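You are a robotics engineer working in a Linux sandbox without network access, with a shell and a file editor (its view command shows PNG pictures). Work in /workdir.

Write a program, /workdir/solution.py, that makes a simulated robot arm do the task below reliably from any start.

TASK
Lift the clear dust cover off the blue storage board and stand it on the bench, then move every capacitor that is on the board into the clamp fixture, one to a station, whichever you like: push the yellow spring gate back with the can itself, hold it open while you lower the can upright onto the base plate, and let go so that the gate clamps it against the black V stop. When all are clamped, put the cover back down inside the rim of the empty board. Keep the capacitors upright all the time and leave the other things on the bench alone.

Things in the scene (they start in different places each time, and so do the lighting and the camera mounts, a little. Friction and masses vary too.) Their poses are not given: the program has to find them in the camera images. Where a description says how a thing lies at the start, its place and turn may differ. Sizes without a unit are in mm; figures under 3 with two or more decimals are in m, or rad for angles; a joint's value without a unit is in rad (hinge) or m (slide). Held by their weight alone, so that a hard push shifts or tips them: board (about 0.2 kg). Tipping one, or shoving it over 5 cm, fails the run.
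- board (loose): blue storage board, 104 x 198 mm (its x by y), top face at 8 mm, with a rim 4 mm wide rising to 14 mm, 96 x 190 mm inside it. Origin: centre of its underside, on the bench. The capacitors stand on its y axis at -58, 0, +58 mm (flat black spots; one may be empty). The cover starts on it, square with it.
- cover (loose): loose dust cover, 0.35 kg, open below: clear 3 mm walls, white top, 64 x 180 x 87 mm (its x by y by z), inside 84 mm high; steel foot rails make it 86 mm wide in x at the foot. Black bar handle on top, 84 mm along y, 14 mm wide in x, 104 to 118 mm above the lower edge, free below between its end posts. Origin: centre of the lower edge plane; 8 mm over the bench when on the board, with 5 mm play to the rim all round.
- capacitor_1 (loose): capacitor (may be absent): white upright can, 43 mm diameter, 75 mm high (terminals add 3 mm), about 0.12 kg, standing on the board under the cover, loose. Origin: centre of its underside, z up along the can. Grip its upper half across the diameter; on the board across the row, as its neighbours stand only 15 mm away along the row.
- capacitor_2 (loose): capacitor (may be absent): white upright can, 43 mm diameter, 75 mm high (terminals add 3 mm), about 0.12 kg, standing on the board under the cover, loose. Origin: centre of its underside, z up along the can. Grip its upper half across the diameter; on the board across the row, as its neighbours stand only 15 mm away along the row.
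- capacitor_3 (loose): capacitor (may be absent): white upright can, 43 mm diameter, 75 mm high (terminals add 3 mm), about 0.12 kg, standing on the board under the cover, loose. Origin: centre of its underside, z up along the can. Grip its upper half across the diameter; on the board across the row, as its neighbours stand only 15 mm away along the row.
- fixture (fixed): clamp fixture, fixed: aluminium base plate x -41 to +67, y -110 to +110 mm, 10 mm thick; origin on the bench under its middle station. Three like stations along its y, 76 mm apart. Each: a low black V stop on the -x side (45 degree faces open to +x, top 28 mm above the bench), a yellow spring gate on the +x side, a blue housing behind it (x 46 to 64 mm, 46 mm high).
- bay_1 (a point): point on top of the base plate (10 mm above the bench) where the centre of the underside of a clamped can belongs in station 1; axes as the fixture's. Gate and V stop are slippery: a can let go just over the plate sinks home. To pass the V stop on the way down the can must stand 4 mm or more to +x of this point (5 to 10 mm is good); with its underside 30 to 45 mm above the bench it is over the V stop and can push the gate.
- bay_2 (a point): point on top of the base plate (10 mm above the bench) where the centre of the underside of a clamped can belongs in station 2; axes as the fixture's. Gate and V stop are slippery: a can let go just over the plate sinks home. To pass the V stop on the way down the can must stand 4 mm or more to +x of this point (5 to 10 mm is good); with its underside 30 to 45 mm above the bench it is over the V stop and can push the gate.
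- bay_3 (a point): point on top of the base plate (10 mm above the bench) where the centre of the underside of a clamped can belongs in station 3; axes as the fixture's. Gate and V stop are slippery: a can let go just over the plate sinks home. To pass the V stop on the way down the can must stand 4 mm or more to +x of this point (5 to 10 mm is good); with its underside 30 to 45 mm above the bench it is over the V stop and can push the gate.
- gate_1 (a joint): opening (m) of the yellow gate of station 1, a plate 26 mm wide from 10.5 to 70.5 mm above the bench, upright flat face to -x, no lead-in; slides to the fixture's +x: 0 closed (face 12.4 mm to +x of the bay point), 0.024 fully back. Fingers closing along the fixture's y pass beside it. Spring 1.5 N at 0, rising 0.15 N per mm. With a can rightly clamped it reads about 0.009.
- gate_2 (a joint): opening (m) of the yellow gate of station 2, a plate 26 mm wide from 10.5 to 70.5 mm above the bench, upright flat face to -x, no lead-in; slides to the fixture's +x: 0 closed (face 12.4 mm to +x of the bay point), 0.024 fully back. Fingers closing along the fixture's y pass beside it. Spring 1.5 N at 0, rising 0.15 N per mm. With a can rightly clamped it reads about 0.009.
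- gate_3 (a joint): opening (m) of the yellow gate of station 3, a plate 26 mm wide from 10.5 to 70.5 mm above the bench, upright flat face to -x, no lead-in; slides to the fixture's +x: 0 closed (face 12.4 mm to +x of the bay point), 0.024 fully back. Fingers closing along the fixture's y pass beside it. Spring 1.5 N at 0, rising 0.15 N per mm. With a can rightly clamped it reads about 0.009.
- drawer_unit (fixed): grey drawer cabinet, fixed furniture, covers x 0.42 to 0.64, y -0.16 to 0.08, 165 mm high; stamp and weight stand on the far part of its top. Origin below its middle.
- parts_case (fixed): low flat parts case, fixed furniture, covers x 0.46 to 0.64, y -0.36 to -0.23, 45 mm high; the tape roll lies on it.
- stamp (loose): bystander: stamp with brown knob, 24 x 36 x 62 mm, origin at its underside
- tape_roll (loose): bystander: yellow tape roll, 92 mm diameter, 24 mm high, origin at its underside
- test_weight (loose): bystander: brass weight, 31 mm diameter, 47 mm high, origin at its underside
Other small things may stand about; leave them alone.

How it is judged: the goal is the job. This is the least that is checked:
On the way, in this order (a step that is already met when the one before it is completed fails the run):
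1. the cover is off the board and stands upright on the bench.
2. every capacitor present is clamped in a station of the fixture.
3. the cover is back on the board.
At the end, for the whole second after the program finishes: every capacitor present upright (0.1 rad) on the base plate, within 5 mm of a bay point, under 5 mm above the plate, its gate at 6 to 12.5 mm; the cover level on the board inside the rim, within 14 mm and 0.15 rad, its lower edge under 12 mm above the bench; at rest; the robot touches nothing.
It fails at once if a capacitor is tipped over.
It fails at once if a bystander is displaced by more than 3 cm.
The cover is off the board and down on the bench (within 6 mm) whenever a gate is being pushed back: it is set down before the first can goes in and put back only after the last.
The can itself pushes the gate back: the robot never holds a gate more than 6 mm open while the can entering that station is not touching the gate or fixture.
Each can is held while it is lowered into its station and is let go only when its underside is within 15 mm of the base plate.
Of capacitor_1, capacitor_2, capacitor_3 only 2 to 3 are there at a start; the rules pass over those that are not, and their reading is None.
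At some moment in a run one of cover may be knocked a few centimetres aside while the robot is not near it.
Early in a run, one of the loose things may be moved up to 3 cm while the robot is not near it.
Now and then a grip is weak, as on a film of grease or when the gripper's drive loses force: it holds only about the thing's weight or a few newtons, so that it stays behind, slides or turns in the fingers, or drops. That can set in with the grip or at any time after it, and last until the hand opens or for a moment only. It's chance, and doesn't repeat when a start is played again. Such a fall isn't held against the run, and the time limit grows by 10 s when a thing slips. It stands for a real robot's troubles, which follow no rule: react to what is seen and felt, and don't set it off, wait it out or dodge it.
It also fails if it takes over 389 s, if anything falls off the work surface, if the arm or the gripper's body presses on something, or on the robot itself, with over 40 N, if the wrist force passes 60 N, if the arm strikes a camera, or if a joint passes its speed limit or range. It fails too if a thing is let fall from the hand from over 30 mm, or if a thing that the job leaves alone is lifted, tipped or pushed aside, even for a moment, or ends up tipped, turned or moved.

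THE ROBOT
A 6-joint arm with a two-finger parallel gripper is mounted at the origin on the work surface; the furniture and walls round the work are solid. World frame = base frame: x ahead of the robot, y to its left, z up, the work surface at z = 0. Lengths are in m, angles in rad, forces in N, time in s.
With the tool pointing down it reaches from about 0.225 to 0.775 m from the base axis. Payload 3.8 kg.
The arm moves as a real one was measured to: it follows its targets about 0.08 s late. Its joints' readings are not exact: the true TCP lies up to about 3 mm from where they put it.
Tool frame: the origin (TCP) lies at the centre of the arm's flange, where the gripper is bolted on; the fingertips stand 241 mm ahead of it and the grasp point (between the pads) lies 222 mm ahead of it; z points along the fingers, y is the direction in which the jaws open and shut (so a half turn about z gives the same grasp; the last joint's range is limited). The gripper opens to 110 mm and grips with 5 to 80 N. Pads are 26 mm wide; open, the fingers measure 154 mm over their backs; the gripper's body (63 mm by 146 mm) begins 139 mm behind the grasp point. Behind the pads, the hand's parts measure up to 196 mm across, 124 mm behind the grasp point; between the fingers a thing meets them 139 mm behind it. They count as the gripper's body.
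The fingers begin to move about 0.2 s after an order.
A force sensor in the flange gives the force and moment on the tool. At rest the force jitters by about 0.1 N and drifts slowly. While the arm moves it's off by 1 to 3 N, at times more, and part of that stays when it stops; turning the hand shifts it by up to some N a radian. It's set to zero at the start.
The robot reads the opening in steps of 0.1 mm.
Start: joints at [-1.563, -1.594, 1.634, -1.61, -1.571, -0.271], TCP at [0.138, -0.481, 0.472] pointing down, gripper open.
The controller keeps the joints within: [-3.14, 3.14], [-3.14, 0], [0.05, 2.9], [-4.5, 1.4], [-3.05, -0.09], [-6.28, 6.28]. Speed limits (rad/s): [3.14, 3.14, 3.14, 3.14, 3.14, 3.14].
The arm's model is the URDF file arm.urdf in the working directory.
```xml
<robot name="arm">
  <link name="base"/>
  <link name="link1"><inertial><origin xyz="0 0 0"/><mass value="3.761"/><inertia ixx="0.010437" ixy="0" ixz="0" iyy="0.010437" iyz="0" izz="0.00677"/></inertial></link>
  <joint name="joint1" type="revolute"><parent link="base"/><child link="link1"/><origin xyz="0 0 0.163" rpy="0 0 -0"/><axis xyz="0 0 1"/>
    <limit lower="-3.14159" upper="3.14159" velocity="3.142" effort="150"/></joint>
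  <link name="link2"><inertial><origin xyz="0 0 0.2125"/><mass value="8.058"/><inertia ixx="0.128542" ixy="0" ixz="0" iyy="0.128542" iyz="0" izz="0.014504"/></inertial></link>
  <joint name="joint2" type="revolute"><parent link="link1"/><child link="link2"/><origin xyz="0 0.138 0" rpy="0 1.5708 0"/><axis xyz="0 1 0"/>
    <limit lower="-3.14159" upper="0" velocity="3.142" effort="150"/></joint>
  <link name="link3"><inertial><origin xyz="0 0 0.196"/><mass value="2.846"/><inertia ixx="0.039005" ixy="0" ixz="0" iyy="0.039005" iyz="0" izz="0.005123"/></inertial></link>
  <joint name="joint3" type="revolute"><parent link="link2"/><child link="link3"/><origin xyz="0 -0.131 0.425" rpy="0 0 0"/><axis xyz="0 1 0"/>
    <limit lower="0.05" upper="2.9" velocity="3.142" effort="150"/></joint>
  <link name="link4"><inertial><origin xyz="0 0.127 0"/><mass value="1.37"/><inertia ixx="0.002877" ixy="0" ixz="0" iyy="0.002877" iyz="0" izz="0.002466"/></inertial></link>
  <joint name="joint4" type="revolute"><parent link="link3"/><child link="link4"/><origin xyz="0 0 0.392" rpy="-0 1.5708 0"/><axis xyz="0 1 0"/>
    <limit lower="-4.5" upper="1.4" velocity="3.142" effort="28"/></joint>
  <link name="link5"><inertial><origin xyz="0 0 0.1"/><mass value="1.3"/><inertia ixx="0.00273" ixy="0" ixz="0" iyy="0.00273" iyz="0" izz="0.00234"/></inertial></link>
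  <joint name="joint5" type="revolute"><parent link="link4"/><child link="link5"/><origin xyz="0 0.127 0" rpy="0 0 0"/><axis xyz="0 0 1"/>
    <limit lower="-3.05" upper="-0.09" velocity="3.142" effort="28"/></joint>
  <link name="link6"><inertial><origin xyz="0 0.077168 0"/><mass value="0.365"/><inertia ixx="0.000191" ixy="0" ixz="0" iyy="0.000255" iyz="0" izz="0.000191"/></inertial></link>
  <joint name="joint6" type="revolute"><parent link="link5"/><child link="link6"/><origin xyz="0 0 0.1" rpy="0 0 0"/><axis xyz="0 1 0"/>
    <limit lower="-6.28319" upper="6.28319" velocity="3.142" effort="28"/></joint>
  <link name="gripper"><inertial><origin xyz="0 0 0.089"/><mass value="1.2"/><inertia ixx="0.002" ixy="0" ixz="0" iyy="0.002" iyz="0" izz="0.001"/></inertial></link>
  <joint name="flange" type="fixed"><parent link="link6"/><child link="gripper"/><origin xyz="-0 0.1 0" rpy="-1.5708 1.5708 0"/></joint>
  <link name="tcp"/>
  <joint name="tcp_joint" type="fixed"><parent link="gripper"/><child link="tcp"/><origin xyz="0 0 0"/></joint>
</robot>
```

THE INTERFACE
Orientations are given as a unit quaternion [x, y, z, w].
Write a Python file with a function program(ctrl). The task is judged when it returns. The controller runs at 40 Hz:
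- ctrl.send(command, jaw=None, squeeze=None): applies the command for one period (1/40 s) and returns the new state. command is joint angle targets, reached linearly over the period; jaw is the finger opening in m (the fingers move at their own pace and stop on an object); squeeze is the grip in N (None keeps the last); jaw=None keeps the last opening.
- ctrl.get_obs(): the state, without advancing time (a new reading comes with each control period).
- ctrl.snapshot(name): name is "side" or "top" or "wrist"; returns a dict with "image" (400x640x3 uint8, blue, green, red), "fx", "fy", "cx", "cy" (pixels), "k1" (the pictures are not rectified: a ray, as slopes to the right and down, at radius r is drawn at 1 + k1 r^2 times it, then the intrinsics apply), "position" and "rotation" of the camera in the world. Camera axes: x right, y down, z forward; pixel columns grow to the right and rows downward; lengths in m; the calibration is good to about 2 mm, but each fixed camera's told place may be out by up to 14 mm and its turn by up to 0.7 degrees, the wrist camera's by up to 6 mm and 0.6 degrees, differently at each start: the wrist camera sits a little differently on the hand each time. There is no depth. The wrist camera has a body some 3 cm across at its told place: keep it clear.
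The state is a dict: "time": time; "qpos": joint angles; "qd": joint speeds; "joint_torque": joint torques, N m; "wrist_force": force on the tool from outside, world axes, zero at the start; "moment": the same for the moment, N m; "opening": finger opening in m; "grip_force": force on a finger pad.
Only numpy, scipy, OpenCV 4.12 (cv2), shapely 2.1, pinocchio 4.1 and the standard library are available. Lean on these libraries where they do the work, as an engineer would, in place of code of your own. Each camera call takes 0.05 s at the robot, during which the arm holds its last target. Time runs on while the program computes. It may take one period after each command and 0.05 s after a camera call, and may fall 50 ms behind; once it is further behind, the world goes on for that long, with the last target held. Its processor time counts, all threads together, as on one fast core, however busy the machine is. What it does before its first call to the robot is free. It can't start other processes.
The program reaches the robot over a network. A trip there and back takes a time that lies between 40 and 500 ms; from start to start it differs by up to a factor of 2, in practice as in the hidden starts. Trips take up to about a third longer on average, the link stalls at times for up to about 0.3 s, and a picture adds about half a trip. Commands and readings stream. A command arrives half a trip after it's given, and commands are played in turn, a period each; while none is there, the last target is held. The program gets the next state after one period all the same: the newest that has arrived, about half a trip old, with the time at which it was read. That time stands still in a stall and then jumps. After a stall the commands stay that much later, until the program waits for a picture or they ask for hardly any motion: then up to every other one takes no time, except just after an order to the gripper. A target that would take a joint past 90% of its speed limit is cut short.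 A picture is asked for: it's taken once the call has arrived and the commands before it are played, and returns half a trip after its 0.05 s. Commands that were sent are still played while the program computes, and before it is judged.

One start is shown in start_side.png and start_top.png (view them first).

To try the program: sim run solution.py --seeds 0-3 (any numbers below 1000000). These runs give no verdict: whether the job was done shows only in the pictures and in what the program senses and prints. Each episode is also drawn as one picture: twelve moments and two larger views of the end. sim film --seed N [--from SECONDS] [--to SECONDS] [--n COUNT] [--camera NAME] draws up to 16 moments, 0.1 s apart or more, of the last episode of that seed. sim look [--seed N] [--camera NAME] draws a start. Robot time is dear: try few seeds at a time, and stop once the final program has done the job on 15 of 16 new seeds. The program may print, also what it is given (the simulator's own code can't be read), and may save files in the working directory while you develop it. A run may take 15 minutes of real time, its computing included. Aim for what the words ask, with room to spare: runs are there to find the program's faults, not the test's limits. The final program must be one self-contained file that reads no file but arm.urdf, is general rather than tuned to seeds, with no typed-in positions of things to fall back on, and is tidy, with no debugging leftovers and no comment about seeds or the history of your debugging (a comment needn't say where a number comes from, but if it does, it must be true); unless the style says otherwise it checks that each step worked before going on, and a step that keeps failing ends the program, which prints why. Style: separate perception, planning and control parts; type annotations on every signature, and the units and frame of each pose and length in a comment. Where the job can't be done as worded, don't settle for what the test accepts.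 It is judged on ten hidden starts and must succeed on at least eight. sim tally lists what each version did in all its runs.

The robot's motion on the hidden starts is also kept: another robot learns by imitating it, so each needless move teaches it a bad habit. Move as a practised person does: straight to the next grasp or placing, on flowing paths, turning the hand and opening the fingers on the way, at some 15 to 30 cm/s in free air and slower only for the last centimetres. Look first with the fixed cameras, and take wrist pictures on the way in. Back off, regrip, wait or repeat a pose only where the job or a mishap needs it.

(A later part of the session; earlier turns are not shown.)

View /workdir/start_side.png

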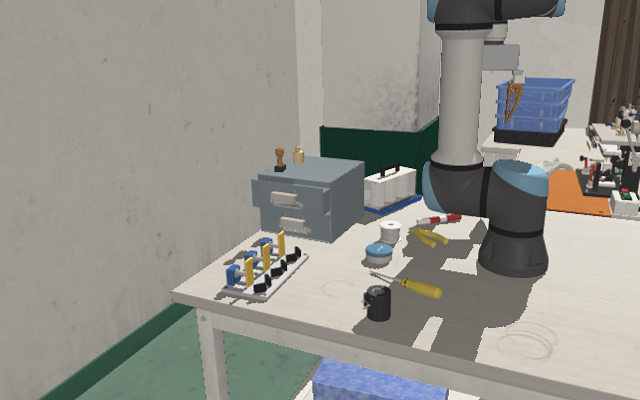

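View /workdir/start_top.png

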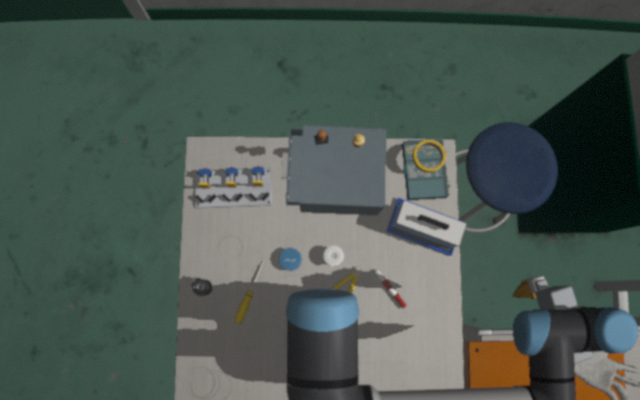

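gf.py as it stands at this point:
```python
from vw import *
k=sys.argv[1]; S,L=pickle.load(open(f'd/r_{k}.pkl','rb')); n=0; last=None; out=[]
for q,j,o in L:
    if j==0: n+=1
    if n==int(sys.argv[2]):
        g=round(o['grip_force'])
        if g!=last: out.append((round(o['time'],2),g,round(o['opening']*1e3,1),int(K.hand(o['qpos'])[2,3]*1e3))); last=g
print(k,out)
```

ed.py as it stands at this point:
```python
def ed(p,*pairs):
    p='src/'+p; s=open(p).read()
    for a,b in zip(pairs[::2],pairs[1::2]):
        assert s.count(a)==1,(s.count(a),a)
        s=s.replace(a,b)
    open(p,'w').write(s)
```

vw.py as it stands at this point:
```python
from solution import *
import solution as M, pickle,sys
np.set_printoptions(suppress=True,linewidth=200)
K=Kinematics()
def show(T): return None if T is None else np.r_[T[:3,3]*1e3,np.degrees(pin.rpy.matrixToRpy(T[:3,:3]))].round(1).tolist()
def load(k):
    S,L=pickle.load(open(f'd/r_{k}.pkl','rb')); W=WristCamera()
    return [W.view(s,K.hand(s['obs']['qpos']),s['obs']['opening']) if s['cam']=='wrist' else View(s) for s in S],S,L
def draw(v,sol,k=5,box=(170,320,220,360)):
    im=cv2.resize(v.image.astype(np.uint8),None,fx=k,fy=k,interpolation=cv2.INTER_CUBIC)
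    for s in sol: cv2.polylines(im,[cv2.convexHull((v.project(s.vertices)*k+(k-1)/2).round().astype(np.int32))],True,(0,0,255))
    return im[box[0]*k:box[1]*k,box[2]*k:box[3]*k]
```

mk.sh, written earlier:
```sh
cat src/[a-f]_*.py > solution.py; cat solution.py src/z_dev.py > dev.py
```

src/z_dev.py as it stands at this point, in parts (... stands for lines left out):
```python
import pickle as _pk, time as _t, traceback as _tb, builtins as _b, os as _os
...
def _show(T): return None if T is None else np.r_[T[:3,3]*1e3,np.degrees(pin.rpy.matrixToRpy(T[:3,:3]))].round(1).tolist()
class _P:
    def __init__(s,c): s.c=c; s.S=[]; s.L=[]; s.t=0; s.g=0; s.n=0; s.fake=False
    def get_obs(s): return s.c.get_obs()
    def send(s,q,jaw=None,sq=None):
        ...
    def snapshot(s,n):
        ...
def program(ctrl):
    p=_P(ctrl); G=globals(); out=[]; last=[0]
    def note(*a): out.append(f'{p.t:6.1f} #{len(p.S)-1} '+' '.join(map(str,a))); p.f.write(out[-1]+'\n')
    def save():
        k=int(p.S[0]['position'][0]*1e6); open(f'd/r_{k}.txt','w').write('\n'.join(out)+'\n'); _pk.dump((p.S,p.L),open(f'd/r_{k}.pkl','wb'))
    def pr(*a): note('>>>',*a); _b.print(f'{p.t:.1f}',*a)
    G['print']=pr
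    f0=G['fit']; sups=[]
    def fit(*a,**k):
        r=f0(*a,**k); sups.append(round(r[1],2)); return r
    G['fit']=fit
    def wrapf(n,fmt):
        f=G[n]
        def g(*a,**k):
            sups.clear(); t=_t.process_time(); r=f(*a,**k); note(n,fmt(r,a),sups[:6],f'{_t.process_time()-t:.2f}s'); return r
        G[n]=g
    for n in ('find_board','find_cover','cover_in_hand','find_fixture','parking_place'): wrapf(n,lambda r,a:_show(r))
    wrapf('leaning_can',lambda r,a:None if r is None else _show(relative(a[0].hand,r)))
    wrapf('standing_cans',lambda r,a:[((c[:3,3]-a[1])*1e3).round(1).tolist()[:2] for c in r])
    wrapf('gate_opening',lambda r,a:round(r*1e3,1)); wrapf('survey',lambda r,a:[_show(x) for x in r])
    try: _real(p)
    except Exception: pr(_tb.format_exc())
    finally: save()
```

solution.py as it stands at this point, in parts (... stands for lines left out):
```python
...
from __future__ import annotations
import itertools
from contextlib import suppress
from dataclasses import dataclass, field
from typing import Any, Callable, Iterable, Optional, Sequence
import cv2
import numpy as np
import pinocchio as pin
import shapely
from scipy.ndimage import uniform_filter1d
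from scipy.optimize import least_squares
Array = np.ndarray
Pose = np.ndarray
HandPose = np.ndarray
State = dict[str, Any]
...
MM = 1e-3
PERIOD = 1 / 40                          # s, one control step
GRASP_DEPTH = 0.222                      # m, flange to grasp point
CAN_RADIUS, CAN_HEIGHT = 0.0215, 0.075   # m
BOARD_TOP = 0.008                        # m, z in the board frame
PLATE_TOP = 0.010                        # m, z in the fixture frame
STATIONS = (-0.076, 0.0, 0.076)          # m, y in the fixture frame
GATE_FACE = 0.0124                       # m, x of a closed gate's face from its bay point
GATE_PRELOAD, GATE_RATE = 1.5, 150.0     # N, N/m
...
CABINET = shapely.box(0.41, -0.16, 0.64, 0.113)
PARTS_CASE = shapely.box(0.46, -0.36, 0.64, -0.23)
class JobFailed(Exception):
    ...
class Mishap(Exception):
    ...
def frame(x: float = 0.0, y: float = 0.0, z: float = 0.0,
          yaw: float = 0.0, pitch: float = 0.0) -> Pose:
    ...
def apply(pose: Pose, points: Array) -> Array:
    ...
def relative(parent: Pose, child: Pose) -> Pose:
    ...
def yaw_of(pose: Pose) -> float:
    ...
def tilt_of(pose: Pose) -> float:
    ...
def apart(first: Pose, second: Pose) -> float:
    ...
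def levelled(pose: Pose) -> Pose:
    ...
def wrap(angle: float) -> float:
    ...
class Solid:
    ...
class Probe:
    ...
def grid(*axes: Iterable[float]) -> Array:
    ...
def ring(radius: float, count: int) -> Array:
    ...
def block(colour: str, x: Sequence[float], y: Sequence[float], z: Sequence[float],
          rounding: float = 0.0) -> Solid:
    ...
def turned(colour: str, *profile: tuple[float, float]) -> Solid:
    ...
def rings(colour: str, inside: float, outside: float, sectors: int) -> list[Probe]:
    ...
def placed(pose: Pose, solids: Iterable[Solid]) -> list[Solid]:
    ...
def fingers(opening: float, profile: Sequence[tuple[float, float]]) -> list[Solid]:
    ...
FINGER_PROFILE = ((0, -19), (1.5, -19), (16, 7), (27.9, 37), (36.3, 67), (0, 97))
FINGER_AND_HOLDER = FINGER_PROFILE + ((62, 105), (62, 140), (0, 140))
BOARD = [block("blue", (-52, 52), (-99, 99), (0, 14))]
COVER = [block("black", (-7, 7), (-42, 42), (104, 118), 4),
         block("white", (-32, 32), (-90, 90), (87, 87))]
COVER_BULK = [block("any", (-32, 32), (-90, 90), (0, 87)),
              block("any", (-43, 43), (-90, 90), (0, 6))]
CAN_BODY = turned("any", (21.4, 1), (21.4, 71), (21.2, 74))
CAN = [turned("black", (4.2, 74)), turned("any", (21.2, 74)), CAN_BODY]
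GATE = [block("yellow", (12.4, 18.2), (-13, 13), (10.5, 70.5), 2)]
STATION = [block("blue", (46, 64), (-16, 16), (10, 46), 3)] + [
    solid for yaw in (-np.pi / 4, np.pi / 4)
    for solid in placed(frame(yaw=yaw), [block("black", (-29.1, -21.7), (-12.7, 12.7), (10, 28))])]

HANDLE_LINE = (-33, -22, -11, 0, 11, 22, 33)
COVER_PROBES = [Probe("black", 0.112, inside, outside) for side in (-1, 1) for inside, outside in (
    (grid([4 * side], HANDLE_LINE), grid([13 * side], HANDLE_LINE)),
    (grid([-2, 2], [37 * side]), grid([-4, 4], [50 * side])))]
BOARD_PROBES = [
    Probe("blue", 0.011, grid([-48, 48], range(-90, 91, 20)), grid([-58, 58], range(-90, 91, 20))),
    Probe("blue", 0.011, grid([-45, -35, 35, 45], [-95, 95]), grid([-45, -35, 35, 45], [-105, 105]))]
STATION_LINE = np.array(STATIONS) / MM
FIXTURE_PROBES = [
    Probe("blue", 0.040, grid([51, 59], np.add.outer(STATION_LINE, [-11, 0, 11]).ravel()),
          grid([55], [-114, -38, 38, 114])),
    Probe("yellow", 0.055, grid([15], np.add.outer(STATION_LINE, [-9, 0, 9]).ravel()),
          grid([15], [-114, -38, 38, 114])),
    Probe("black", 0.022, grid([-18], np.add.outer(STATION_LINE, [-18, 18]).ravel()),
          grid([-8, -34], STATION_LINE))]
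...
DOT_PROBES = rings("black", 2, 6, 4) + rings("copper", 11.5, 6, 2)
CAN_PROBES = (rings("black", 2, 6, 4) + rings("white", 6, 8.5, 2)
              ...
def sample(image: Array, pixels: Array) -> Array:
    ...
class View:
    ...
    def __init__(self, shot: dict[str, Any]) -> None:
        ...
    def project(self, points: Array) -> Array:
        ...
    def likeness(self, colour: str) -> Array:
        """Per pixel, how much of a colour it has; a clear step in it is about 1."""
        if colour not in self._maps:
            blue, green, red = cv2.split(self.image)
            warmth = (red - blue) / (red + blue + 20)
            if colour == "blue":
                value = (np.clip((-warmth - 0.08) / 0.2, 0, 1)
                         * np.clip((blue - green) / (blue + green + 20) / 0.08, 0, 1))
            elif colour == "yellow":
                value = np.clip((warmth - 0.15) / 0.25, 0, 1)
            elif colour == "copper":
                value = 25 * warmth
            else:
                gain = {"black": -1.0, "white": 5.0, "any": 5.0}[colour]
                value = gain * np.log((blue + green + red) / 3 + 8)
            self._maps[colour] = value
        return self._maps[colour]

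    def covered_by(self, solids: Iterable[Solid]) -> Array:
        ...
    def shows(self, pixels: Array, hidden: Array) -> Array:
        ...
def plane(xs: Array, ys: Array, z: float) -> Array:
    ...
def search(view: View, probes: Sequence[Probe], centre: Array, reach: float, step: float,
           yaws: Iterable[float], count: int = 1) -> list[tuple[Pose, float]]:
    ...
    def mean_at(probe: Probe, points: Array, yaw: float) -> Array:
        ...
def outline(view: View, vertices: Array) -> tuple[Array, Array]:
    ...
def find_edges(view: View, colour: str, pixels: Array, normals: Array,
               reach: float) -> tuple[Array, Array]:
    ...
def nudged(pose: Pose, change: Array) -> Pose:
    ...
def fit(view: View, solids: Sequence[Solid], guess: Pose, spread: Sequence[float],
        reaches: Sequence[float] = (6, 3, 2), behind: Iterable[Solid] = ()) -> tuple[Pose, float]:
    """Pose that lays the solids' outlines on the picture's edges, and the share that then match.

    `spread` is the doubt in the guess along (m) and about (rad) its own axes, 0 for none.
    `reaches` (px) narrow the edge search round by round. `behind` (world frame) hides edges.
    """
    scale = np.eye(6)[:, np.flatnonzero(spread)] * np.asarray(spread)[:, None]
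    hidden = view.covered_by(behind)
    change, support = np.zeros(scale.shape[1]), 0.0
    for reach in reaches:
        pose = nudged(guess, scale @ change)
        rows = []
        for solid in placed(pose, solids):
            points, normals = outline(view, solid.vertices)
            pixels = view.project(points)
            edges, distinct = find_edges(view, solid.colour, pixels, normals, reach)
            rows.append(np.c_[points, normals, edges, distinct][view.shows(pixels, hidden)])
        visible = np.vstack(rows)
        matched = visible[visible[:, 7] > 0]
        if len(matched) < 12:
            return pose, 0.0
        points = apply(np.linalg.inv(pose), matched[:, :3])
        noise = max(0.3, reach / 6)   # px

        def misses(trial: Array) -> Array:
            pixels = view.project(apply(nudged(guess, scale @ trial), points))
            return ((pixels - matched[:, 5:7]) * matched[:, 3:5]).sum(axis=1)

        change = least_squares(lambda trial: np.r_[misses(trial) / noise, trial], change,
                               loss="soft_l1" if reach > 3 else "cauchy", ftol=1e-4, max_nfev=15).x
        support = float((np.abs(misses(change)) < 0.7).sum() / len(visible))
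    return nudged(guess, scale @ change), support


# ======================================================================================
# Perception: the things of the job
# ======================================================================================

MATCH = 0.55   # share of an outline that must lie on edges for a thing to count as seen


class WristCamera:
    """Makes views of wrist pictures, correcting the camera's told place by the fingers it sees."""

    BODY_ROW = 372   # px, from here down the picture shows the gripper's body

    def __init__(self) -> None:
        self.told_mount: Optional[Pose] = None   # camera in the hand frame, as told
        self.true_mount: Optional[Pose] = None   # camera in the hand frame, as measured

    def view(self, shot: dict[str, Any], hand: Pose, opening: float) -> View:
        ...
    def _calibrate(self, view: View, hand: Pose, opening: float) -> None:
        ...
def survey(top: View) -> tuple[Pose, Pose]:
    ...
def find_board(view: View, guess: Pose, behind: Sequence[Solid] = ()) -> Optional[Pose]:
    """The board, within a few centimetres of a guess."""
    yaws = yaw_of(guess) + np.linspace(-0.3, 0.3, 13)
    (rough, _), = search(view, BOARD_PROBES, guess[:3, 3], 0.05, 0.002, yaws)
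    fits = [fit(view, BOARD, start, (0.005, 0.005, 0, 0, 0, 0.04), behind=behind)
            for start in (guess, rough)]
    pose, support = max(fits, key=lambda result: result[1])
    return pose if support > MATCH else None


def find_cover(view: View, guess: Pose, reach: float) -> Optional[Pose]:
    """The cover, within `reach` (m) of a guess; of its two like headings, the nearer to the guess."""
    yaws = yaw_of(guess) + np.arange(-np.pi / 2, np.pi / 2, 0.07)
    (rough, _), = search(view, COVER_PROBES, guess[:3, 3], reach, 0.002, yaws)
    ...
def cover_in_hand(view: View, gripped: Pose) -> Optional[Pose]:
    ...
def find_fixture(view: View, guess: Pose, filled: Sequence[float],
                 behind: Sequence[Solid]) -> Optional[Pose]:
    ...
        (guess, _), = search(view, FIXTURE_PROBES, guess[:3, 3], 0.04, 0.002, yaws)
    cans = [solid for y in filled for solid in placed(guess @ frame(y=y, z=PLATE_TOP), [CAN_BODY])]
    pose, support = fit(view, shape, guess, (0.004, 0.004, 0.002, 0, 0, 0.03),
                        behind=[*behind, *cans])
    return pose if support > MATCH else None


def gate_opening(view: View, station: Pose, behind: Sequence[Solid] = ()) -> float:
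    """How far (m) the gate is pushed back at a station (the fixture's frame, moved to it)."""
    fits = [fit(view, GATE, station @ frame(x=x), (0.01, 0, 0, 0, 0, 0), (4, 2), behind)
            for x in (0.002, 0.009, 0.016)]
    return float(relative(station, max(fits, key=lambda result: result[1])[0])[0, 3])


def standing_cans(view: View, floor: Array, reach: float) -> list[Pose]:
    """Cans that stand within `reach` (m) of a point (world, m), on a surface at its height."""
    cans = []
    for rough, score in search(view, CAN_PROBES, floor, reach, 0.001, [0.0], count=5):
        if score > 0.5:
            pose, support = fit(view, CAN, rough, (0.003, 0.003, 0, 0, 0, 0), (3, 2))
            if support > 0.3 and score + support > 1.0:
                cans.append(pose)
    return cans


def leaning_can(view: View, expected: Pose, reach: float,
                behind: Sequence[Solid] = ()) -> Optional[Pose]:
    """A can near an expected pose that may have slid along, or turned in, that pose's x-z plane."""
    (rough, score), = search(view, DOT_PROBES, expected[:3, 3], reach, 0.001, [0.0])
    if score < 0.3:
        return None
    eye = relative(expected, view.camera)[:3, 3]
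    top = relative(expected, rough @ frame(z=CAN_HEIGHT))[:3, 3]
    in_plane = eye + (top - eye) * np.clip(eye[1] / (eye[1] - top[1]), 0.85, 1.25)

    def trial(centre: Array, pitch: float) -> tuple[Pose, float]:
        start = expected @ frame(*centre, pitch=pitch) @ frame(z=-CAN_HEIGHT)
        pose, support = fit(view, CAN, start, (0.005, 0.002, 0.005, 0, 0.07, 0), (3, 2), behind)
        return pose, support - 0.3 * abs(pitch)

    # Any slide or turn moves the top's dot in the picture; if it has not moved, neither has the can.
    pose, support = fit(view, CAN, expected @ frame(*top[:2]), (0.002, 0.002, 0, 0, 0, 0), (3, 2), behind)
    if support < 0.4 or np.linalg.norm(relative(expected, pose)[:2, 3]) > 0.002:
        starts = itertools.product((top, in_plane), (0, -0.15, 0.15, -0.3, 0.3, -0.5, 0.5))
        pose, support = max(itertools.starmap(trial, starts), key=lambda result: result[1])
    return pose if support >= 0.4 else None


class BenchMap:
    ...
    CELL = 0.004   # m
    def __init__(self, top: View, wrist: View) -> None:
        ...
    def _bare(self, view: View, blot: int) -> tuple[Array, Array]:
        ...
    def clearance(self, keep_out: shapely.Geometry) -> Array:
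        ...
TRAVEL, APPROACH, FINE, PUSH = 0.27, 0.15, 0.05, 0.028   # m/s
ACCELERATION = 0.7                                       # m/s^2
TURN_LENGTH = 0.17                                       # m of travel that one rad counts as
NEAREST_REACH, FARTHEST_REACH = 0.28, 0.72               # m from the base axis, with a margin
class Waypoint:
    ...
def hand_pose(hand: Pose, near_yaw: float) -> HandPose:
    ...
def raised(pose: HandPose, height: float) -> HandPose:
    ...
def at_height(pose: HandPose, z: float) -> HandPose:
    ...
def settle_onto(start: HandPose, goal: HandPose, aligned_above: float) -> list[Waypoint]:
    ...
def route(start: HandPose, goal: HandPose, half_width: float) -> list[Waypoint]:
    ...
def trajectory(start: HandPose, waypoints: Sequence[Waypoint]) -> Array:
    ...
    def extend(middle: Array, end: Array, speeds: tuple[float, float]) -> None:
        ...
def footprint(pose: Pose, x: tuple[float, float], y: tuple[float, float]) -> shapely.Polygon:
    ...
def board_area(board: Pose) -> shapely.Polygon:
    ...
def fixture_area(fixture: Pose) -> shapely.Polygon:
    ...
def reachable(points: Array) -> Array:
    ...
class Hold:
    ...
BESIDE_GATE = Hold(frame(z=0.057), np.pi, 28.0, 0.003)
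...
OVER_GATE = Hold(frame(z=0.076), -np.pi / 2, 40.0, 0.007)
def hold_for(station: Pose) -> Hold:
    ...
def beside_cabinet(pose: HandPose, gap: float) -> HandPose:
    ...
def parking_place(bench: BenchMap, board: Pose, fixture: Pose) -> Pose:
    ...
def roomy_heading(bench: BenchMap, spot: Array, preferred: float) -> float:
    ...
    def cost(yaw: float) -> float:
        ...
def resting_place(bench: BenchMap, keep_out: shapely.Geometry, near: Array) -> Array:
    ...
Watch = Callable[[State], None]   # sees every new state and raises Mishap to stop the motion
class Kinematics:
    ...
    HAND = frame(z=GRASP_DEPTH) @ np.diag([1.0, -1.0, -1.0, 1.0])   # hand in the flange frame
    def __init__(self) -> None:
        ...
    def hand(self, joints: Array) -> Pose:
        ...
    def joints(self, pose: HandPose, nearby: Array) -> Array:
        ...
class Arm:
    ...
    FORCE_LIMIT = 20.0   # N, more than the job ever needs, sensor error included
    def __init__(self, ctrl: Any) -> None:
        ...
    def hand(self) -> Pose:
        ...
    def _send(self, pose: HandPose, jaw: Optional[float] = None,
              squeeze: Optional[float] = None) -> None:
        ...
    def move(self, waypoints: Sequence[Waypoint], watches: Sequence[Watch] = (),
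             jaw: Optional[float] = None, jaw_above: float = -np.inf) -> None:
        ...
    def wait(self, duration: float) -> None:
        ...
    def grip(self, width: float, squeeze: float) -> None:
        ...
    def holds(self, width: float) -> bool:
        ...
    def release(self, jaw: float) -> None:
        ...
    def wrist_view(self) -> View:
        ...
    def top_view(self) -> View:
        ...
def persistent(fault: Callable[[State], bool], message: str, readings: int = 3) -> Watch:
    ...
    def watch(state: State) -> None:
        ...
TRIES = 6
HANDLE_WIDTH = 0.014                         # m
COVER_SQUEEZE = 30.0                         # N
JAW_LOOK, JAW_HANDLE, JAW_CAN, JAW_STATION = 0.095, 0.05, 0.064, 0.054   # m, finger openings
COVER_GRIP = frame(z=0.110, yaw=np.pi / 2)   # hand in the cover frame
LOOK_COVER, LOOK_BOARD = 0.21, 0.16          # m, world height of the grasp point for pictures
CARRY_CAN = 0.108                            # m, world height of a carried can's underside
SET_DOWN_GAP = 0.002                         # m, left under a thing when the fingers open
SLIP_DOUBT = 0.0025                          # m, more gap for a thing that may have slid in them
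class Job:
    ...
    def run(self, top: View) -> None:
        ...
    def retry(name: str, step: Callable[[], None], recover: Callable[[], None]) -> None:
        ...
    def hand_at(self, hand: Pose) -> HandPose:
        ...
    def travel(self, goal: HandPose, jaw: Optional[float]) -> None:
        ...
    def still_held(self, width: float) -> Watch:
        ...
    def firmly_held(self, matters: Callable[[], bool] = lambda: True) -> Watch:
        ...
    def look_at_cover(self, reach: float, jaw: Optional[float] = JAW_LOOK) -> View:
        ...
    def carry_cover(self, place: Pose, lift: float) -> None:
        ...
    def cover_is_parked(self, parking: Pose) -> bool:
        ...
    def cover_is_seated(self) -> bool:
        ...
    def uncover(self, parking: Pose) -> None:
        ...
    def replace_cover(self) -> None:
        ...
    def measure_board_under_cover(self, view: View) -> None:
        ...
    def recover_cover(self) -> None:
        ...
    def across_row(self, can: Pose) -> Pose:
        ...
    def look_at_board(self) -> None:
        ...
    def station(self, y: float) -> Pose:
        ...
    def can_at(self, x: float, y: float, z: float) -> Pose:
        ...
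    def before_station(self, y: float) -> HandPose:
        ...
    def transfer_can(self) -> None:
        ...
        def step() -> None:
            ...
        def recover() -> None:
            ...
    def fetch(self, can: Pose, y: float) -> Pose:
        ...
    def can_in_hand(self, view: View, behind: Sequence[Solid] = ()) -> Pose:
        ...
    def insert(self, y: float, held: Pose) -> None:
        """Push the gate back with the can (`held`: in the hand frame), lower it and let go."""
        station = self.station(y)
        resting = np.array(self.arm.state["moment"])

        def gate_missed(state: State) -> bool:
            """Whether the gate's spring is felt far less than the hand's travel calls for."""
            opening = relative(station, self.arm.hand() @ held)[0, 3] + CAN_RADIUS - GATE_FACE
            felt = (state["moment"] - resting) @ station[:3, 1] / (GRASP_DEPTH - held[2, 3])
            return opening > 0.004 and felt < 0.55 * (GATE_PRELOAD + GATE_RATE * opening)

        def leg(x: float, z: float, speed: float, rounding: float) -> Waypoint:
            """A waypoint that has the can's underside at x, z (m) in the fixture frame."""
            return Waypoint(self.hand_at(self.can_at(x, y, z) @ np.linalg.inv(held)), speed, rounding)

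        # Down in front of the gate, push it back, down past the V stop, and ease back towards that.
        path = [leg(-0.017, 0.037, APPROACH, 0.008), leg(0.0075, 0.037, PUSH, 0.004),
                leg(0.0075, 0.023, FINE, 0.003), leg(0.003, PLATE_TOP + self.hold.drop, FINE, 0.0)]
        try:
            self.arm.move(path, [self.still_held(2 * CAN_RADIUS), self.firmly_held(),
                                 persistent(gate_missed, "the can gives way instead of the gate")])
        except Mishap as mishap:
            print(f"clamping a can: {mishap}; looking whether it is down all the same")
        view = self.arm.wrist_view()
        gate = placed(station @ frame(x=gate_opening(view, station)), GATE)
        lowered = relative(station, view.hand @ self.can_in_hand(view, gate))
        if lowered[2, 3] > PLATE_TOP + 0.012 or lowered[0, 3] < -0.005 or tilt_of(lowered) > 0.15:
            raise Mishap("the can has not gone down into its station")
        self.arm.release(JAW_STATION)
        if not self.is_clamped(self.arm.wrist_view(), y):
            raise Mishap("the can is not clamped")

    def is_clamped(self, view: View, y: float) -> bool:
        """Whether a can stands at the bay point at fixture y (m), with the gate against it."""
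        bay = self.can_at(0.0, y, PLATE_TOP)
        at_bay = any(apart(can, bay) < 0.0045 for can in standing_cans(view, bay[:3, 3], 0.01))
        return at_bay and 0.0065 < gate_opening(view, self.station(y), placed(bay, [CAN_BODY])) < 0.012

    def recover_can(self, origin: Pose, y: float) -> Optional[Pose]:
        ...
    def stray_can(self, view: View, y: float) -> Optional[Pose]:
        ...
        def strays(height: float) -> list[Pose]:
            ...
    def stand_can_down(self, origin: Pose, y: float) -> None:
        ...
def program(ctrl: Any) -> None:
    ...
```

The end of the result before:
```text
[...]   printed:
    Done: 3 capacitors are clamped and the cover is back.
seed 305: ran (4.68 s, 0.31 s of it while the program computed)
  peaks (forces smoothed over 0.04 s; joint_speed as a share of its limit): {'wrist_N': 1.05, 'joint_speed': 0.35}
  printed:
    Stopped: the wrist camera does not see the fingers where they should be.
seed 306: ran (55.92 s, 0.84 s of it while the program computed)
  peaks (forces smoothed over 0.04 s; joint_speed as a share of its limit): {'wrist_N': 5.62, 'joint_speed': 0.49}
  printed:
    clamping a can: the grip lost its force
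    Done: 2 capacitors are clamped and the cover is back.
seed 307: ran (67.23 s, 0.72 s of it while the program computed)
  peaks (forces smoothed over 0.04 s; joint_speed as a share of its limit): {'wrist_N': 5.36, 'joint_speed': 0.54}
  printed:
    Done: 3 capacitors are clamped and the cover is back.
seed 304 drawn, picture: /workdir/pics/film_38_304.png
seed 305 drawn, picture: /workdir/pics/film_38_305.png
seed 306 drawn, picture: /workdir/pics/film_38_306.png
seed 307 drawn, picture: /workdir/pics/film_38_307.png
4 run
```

```bash
cd /workdir; sim run dev.py --seeds 301,305,303 | grep -v drawn; for f in $(ls -t d/l_* | head -3); do echo $f; head -24 $f | cut -c1-140; done
```

```text
seed 301: ran (55.88 s, 1.56 s of it while the program computed)
  peaks (forces smoothed over 0.04 s; joint_speed as a share of its limit): {'wrist_N': 4.29, 'joint_speed': 0.45}
  printed:
    id 213155
    22.2 clamping a can: the can is not clamped
    24.9 clamping a can: the grip lost its force
    31.5 clamping a can: the grip lost its force
    37.1 clamping a can: the grip lost its force
    46.9 clamping a can: the can is not clamped
    54.3 clamping a can: the can is not clamped
    54.3 Stopped: clamping a can failed 6 times.
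seed 305: ran (4.78 s, 0.42 s of it while the program computed)
  peaks (forces smoothed over 0.04 s; joint_speed as a share of its limit): {'wrist_N': 2.5, 'joint_speed': 0.35}
  printed:
    id 211359
    3.3 Stopped: the wrist camera does not see the fingers where they should be.
seed 303: ran (81.43 s, 1.58 s of it while the program computed)
  peaks (forces smoothed over 0.04 s; joint_speed as a share of its limit): {'wrist_N': 6.97, 'joint_speed': 0.49}
  printed:
    id 228587
    20.2 clamping a can: the can has slid or turned in the fingers
    42.6 clamping a can: the can has slid or turned in the fingers
    79.8 Done: 3 capacitors are clamped and the cover is back.
3 run
d/l_228587.txt
   0.5 #0 survey [[404.0, -296.0, 0.0, 0.0, 0.0, -17.8], [552.0, 272.0, 0.0, 0.0, 0.0, -7.5]] [] 0.36s
   3.5 #1 find_cover [390.8, -296.6, 6.8, -0.2, -0.1, -15.9] [0.98, 0.94] 0.06s
   3.5 #1 parking_place [76.0, -272.0, -1.2, 0.0, -0.0, 4.1] [] 0.06s
   8.9 #2 cover_in_hand [1.5, 0.6, -110.8, 0.3, 0.4, -90.0] [0.92] 0.04s
  10.8 #3 find_cover [75.3, -271.9, -1.7, 0.3, 0.7, 4.1] [0.91, 0.9] 0.05s
  13.6 #4 find_board [392.3, -297.7, -1.2, 0.0, 0.0, -15.8] [0.96, 0.96] 0.04s
  13.6 #4 standing_cans [[-16.3, -56.1], [2.1, 0.9], [15.1, 56.0]] [0.9, 0.88, 0.88] 0.05s
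  20.2 #5 leaning_can [15.6, -1.0, -65.4, 0.0, -8.8, 0.0] [0.38, 0.64, 0.77, 0.47, 0.76, 0.41] 0.27s
  20.2 #5 find_fixture [538.0, 273.6, 0.8, 0.0, 0.0, -9.0] [0.9] 0.04s
  20.2 #5 >>> clamping a can: the can has slid or turned in the fingers
  22.6 #6 leaning_can [0.5, -0.0, -57.0, 0.0, 0.0, 0.0] [0.95] 0.02s
  24.4 #7 standing_cans [] [] 0.01s
  24.4 #7 standing_cans [[0.8, -4.2]] [0.39] 0.08s
  24.4 #7 standing_cans [[-1.6, -0.7]] [0.9] 0.07s
  27.8 #8 leaning_can [0.0, -0.0, -57.0, 0.0, 0.0, 0.0] [0.94] 0.01s
  27.8 #8 find_fixture [537.9, 273.6, 0.8, 0.0, 0.0, -8.9] [0.84] 0.03s
  30.5 #9 gate_opening 12.0 [0.0, 0.7, 0.69] 0.01s
  30.5 #9 leaning_can [0.1, 0.0, -57.0, -0.0, 0.0, 0.0] [0.92] 0.01s
  31.6 #10 standing_cans [[-0.3, 0.7]] [0.62] 0.02s
  31.6 #10 gate_opening 8.7 [0.0, 0.81, 0.0] 0.01s
  36.4 #11 find_board [392.5, -297.7, -1.2, 0.0, 0.0, -15.8] [0.91, 0.91] 0.05s
  36.4 #11 standing_cans [[-16.5, -56.7], [15.0, 56.1]] [0.95, 0.87] 0.06s
  42.6 #12 leaning_can [15.2, -1.0, -64.8, 0.0, -8.7, 0.0] [0.42, 0.58, 0.79, 0.45, 0.74, 0.39] 0.21s
  42.6 #12 find_fixture [538.1, 273.2, 0.7, 0.0, 0.0, -8.9] [0.83] 0.03s
d/l_213155.txt
   0.4 #0 survey [[356.0, -288.0, 0.0, 0.0, 0.0, -12.7], [504.0, 276.0, 0.0, 0.0, -0.0, 13.1]] [] 0.32s
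   3.1 #1 find_cover [357.3, -272.8, 6.7, -0.0, 0.1, -14.5] [0.81, 0.93] 0.06s
   3.1 #1 parking_place [84.0, -268.0, -1.3, 0.0, -0.0, 15.5] [] 0.05s
   8.1 #2 cover_in_hand [0.6, 0.3, -109.4, -0.1, 0.1, -89.9] [0.92] 0.02s
   9.7 #3 find_cover [83.9, -268.0, -0.1, 0.0, 0.5, 15.5] [0.81, 0.9] 0.05s
  12.3 #4 find_board [355.4, -273.3, -1.3, 0.0, 0.0, -14.3] [0.93, 0.93] 0.04s
  12.3 #4 standing_cans [[14.2, 56.2], [-0.6, 0.7]] [0.86, 0.97] 0.05s
  18.5 #5 leaning_can [0.7, -0.2, -57.0, 0.0, 0.0, 0.0] [0.7] 0.02s
  18.5 #5 find_fixture [515.9, 292.0, 1.6, 0.0, -0.0, 13.6] [0.77] 0.05s
  21.1 #6 gate_opening 12.9 [0.0, 0.17, 0.35] 0.02s
  21.1 #6 leaning_can [0.7, -0.2, -57.0, 0.0, 0.0, 0.0] [0.87] 0.03s
  22.2 #7 standing_cans [[-0.2, 1.2]] [0.54] 0.02s
  22.2 #7 gate_opening 2.0 [0.0, 0.0, 0.0] 0.00s
  22.2 #7 >>> clamping a can: the can is not clamped
  23.2 #8 standing_cans [[-0.2, 1.2]] [0.56] 0.01s
  23.2 #8 gate_opening 2.0 [0.0, 0.0, 0.0] 0.00s
  23.2 #8 standing_cans [[-6.5, 0.2]] [0.74] 0.08s
  23.2 #8 standing_cans [[-9.6, -0.6]] [0.42] 0.10s
  23.2 #8 leaning_can [2.8, -1.5, -62.6, 0.0, 2.0, 0.0] [0.42, 0.76, 0.53, 0.74, 0.51, 0.38] 0.21s
  24.9 #8 >>> clamping a can: the grip lost its force
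  27.0 #9 leaning_can [2.1, -0.3, -71.3, 0.0, -1.3, 0.0] [0.45, 0.88, 0.45, 0.68, 0.61, 0.41] 0.23s
  28.7 #10 standing_cans [] [] 0.01s
  28.7 #10 standing_cans [[-0.7, -0.4]] [0.38] 0.08s
  28.7 #10 standing_cans [[-2.9, -0.2]] [0.77] 0.08s
d/l_211359.txt
   0.4 #0 survey [[364.0, -252.0, 0.0, 0.0, 0.0, -23.0], [480.0, 264.0, 0.0, 0.0, -0.0, 8.0]] [] 0.42s
   3.3 #1 >>> Stopped: the wrist camera does not see the fingers where they should be.
```

```bash
cd /workdir; python3 - <<'E'
import pickle,cv2,numpy as np
g=lambda k,i:pickle.load(open(f'd/r_{k}.pkl','rb'))[0][i]['image']
z=lambda im:cv2.resize(im[120:320,180:393],(640,600),interpolation=cv2.INTER_CUBIC)
cv2.imwrite('m.png',np.vstack([cv2.resize(g(211359,1),None,fx=3,fy=3)[400:],np.hstack([z(g(213155,5)),z(g(213155,7)),z(g(228587,5))])]))
E
```

View /workdir/m.png

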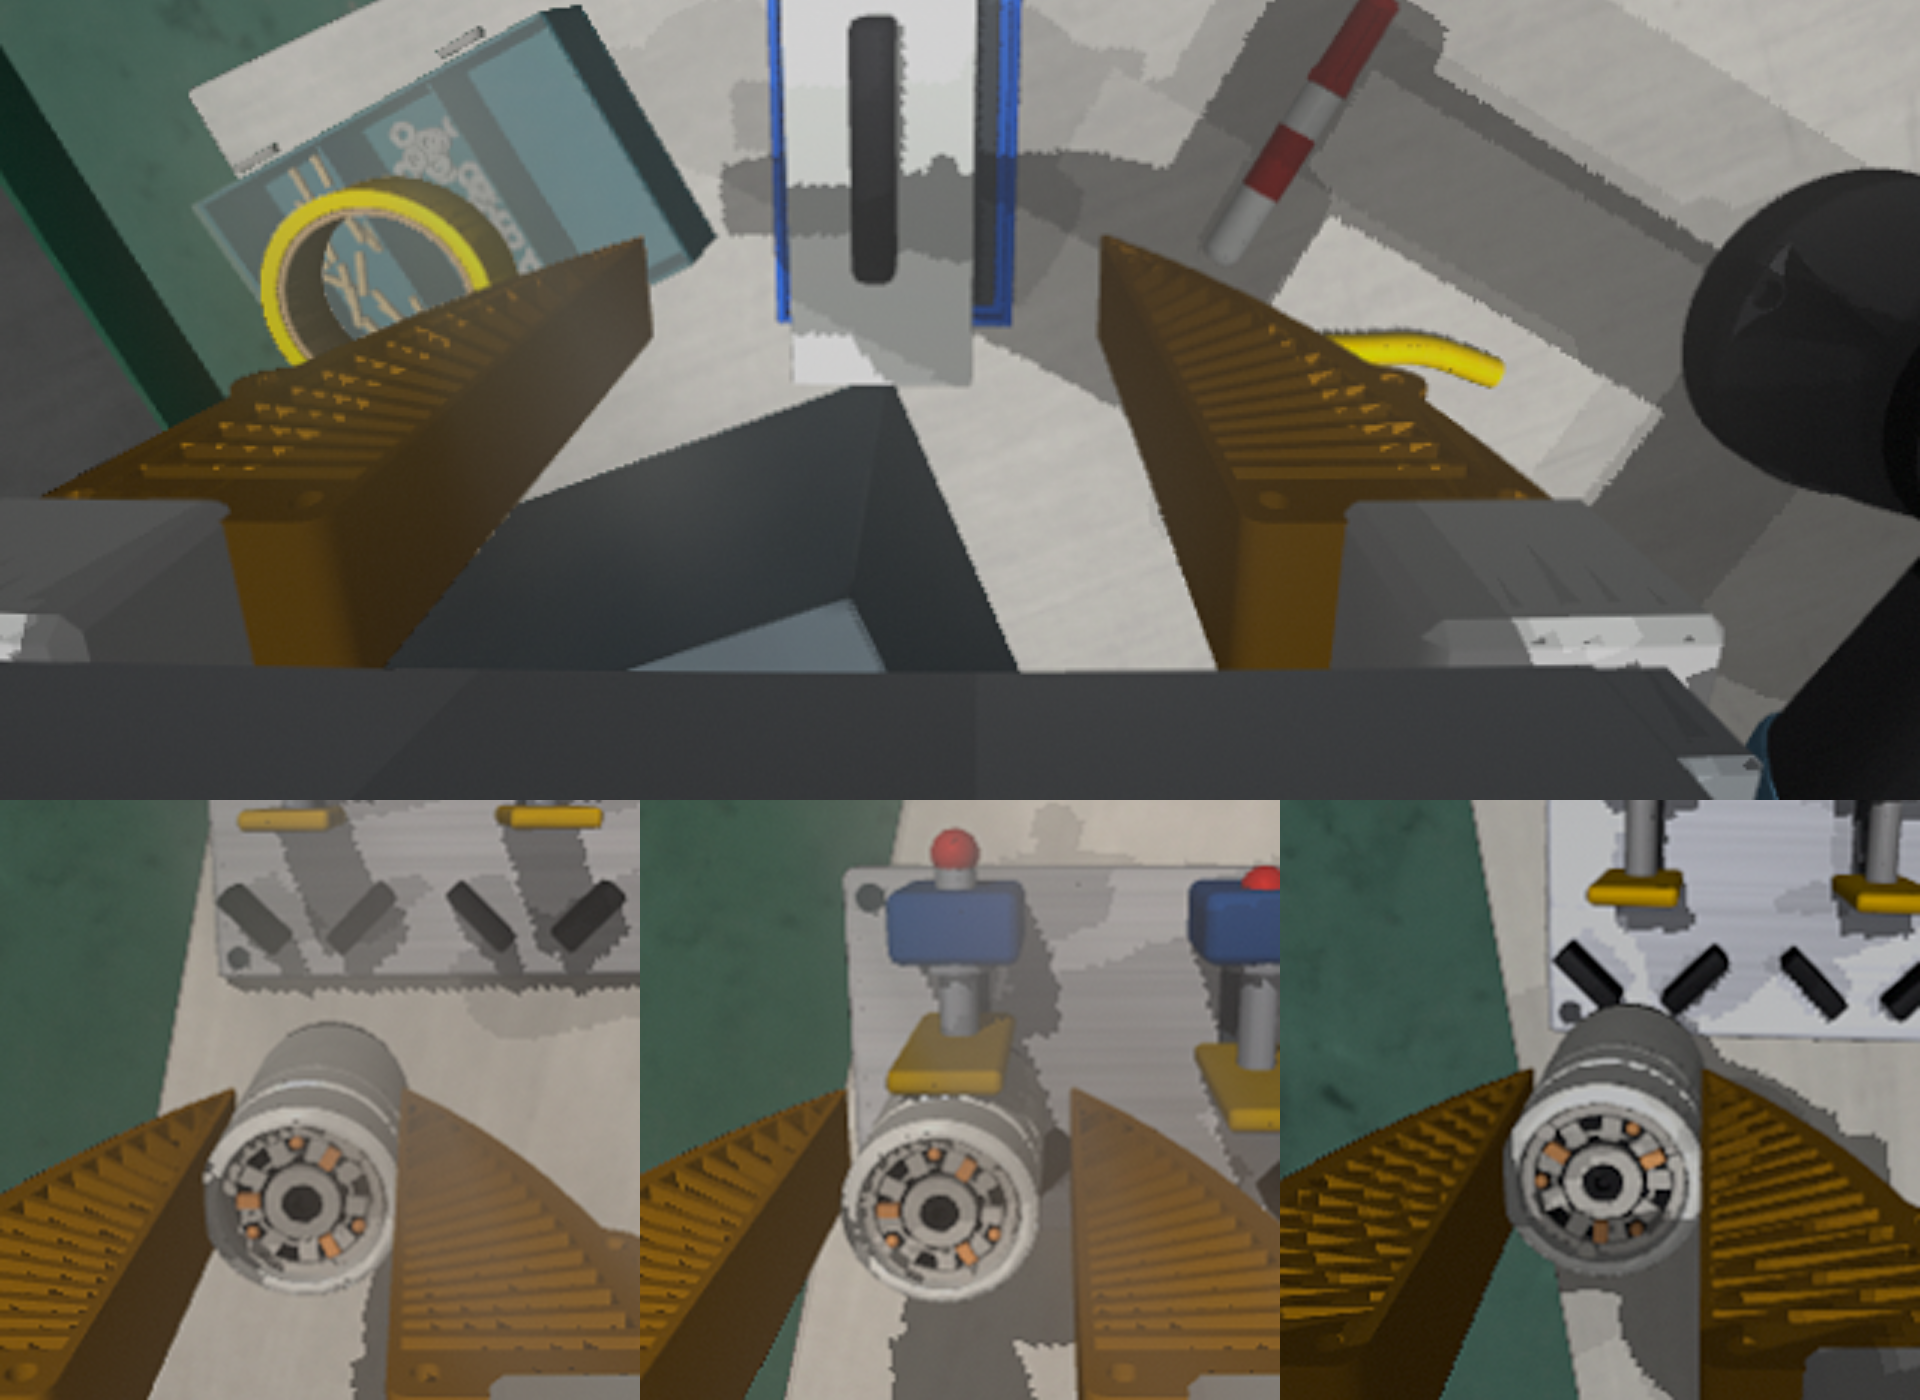

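```bash
cd /workdir; for n in 3 4 5; do python3 gf.py 213155 $n; done; cp solution.py old_solution.py; python3 - <<'E'
from ed import ed
ed('b_perc.py','''                value = (np.clip((-warmth - 0.08) / 0.2, 0, 1)
                         * np.clip((blue - green) / (blue + green + 20) / 0.08, 0, 1))
''','''                coolness = np.minimum(-warmth, 2 * (blue - green) / (blue + green + 20))
                value = 2 * np.tanh(np.maximum(coolness, 0) / 0.25)
''','value = np.clip((warmth - 0.15) / 0.25, 0, 1)','value = 2 * np.tanh(np.maximum(warmth, 0) / 0.25)',
'''"""Per pixel, how much of a colour it has; a clear step in it is about 1."""''','''"""Per pixel, how much of a colour it has; a step of 0.3 is an edge, even through haze."""''',
'CAN = [turned("black", (4.2, 74)), turned','CAN_DOT = turned("black", (4.2, 74))\nCAN = [CAN_DOT, turned')
ed('c_things.py','MATCH = 0.55 ','MATCH = 0.45 ','BODY_ROW = 372   # px, from here down the picture shows the gripper\'s body','BODY_ROW = 348   # px, from here down the picture may show the gripper\'s body',
'''behind: Sequence[Solid] = ()) -> float:
    """How far (m) the gate is pushed back at a station (the fixture's frame, moved to it)."""''','''behind: Sequence[Solid] = ()) -> Optional[float]:
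    """How far (m) the gate is pushed back at a station (the fixture's frame, moved to it), if it shows."""''',
'''    return float(relative(station, max(fits, key=lambda result: result[1])[0])[0, 3])
''','''    pose, support = max(fits, key=lambda result: result[1])
    return float(relative(station, pose)[0, 3]) if support > MATCH else None


def centred_on_dot(view: View, can: Pose) -> Pose:
    """A can's rough pose, shifted sideways to put its top's dot where the picture has it."""
    return fit(view, [CAN_DOT], can, (0.003, 0.003, 0, 0, 0, 0), (5, 3))[0]
''','''fit(view, CAN, rough, (0.003, 0.003, 0, 0, 0, 0), (3, 2))''','''fit(view, CAN, centred_on_dot(view, rough), (0.002, 0.002, 0, 0, 0, 0), (2, 2))''',
'relative(expected, rough @ frame(z=CAN_HEIGHT))','relative(expected, centred_on_dot(view, rough) @ frame(z=CAN_HEIGHT))',
'''(0.002, 0.002, 0, 0, 0, 0), (3, 2), behind)
    if support < 0.4 or np.linalg.norm(relative(expected, pose)[:2, 3]) > 0.002:
        starts = itertools.product((top, in_plane), (0, -0.15, 0.15, -0.3, 0.3, -0.5, 0.5))
        pose, support = max(itertools.starmap(trial, starts), key=lambda result: result[1])
    return pose if support >= 0.4 else None''','''(0.002, 0.002, 0, 0, 0, 0), (2, 2), behind)
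    if support > 0.3 and np.linalg.norm(relative(expected, pose)[:2, 3]) < 0.002:
        return pose
    starts = itertools.product((top, in_plane), (0, -0.15, 0.15, -0.3, 0.3, -0.5, 0.5))
    pose, support = max(itertools.starmap(trial, starts), key=lambda result: result[1])
    return pose if support > 0.4 else None''')
ed('f_job.py','''        gate = placed(station @ frame(x=gate_opening(view, station)), GATE)
''','''        gate = placed(station @ frame(x=gate_opening(view, station) or 0.012), GATE)
''','''with the gate against it."""''','''and the gate, if seen, agrees."""''',
'''        return at_bay and 0.0065 < gate_opening(view, self.station(y), placed(bay, [CAN_BODY])) < 0.012''','''        opening = gate_opening(view, self.station(y), placed(bay, [CAN_BODY]))
        return at_bay and (opening is None or 0.0065 < opening < 0.012)''','TRIES = 6','TRIES = 8')
ed('z_dev.py','lambda r,a:round(r*1e3,1)','lambda r,a:r and round(r*1e3,1)')
E
sh mk.sh; cat > hz.py <<'E'
from vw import *
import glob,re,ast,collections
from multiprocessing import Pool
yy,xx=np.mgrid[:400,:640]
def run(a):
    f,amp,seed=a; rng=np.random.default_rng(seed); k=f[4:10]; S,L=pickle.load(open(f,'rb')); out=[]
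    if k in('200548','213155','211359') and amp: return out
    c=rng.uniform([220,130],[400,300]); sg=rng.uniform(40,110); al=(amp*np.exp(-((xx-c[0])**2+(yy-c[1])**2)/2/sg**2))[...,None]
    def views(al):
        W=WristCamera(); V=[None]
        for s in S[1:]:
            s=dict(s); im=s['image'].astype(np.float32); im=im*(1-al)+al*(.5*cv2.GaussianBlur(im,(0,0),4)+.5*np.array([190,195,200])) ; s['image']=im.round().astype(np.uint8); V.append(W.view(s,K.hand(s['obs']['qpos']),s['obs']['opening']))
        return V,W
    try: V,W=views(al); W0=views(al*0)[1]
    except JobFailed: return [('calib',k,0,None)]
    out.append(('calib',k,0,np.linalg.norm((W.true_mount@np.linalg.inv(W0.true_mount))[:3,3])*1e3))
    T=lambda p:frame(*np.array(p[:3])*MM,np.radians(p[5])); jit=lambda d,a:frame(*rng.uniform(-d,d,2),0,rng.uniform(-a,a))
    err=lambda P,Q:None if P is None else np.linalg.norm(P[:3,3]-Q[:3,3])*1e3
    fx=None; filled=[]; txt=open(f'd/r_{k}.txt').read(); clean='clamping' not in txt
    for m in re.finditer(r'#(\d+) (\w+) (\[.*?\]+|[\d.]+) \[',txt):
        i,n=int(m[1]),m[2]; p=ast.literal_eval(m[3]); v=V[i]; op=S[i]['obs']['opening']; gf=S[i]['obs']['grip_force']
        if n=='find_cover' and (k,i)!=('211056',2): out.append((n,k,i,err(find_cover(v,T(p)@jit(.02,.15),.06),T(p))))
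        if n=='cover_in_hand': out.append((n,k,i,err(cover_in_hand(v,np.linalg.inv(COVER_GRIP)),T(p))))
        if n=='find_board' and f'#{i} standing_cans' in txt:
            B=T(p); g=B@jit(.004,.02); out.append((n,k,i,err(find_board(v,g,[s for y in(-.058,0,.058) for s in placed(g@frame(y=y,z=.008),[CAN_BODY])]),B)))
            ref=ast.literal_eval(re.search(rf'#{i} standing_cans (\[.*?\]\])',txt)[1]); C=[(c[:2,3]-B[:2,3])*1e3 for c in standing_cans(v,B[:3,3]+[0,0,.008],.1)]
            out.append(('cans',k,i,None if len(C)!=len(ref) else max(min(np.linalg.norm(c-r) for c in C) for r in ref)))
        if n=='find_fixture' and (clean or fx is None):
            z=.076 if gf>35 else .057; fx=T(p); out.append((n,k,i,err(find_fixture(v,fx@(jit(.001,.003) if filled else jit(.02,.08)),filled,placed(v.hand@frame(z=-z),[CAN_BODY])),fx)))
        if n=='leaning_can' and (clean or (k,i) in (('228587',5),('228587',12))) and k not in('231598',):
            E=v.hand@frame(z=-.076 if gf>32 else -.057); out.append((n,k,i,err(leaning_can(v,E,.03),E)))
        if n=='gate_opening' and op>.05 and (clean or (k,i)==('213155',7)):
            y=(.076,0,-.076)[len(filled)]; filled=filled+[y]; J=Job(None,None,fx); g=gate_opening(v,J.station(y),placed(fx@frame(y=y,z=.01),[CAN_BODY]))
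            out.append(('clamped',k,i,0. if J.is_clamped(v,y) else None)); out.append(('gate',k,i,None if g is None else abs(g*1e3-9)))
    return out
if __name__=='__main__':
  F=sorted(glob.glob('d/r_*.pkl'))
  for amp in map(float,sys.argv[1:]):
    with Pool(4) as P: R=sum(P.map(run,[(f,amp,i+100*r) for i,f in enumerate(F) for r in range(2 if amp else 1)]),[])
    print('amp',amp); D=collections.defaultdict(list)
    for r in R: D[r[0]].append(r)
    for n,rs in D.items():
        e=[r[3] for r in rs if r[3] is not None]; print(f'  {n:14} n={len(rs)} none={[r[1:3] for r in rs if r[3] is None][:6]} med={np.median(e):.1f} big={[(r[1],r[2],round(float(r[3]),1)) for r in rs if r[3] and r[3]>2.2][:7]}')
E
OMP_NUM_THREADS=1 python3 hz.py 0 .6 .85
```

```text
213155 [(23.82, 0, 54.0, 71), (24.38, 29, 40.1, 66), (24.43, 28, 40.1, 65), (24.59, 24, 39.8, 65), (24.62, 20, 40.1, 65), (24.66, 19, 40.2, 65), (24.73, 18, 40.2, 65), (25.06, 29, 39.2, 80), (25.07, 28, 39.1, 82), (28.91, 0, 54.0, 74)]
213155 [(29.46, 0, 54.0, 68), (30.02, 28, 39.7, 55), (31.29, 19, 40.2, 158), (31.31, 18, 40.2, 158), (35.04, 0, 54.0, 60)]
213155 [(35.33, 0, 54.0, 60), (35.9, 28, 39.7, 55), (36.91, 12, 40.6, 143), (36.94, 9, 41.1, 147), (36.97, 8, 41.2, 150), (36.99, 30, 39.6, 152), (37.02, 28, 39.6, 155), (40.61, 0, 54.0, 60)]
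amp 0.0
  calib          n=17 none=[] med=0.0 big=[]
  find_cover     n=60 none=[] med=0.1 big=[]
  cover_in_hand  n=29 none=[] med=0.1 big=[]
  find_board     n=39 none=[] med=0.1 big=[]
  cans           n=39 none=[] med=0.1 big=[]
  leaning_can    n=34 none=[] med=0.6 big=[]
  find_fixture   n=27 none=[] med=0.1 big=[]
  clamped        n=20 none=[] med=0.0 big=[]
  gate           n=20 none=[] med=0.1 big=[]
amp 0.6
  calib          n=28 none=[] med=0.0 big=[]
  find_cover     n=108 none=[('235429', 1), ('235429', 18), ('235429', 1), ('235429', 18)] med=0.1 big=[]
  cover_in_hand  n=52 none=[] med=0.1 big=[]
  find_board     n=70 none=[] med=0.1 big=[]
  cans           n=70 none=[('215027', 4), ('215027', 4), ('215027', 10), ('215027', 18)] med=0.1 big=[]
  leaning_can    n=56 none=[] med=0.6 big=[]
  find_fixture   n=46 none=[] med=0.1 big=[]
  clamped        n=32 none=[('209552', 11), ('224883', 11), ('224883', 15)] med=0.0 big=[]
  gate           n=32 none=[] med=0.1 big=[]
amp 0.85
  calib          n=28 none=[] med=0.0 big=[]
  find_cover     n=108 none=[('211056', 1), ('215027', 1), ('215027', 24), ('235429', 1), ('235429', 18), ('235429', 1)] med=0.2 big=[]
  cover_in_hand  n=52 none=[] med=0.2 big=[('209552', 17, 2.4), ('241716', 3, 9.3)]
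  find_board     n=70 none=[] med=0.1 big=[]
  cans           n=70 none=[('201962', 4), ('209552', 4), ('209552', 8), ('209552', 12), ('209552', 4), ('209552', 8)] med=0.1 big=[]
  leaning_can    n=56 none=[('209552', 5), ('209552', 6), ('209552', 9), ('209552', 10), ('209552', 13), ('209552', 14)] med=0.6 big=[]
  find_fixture   n=46 none=[] med=0.1 big=[]
  clamped        n=32 none=[('209552', 7), ('209552', 11), ('209552', 15), ('209552', 7), ('209552', 11), ('209552', 15)] med=0.0 big=[]
  gate           n=32 none=[] med=0.1 big=[]
```

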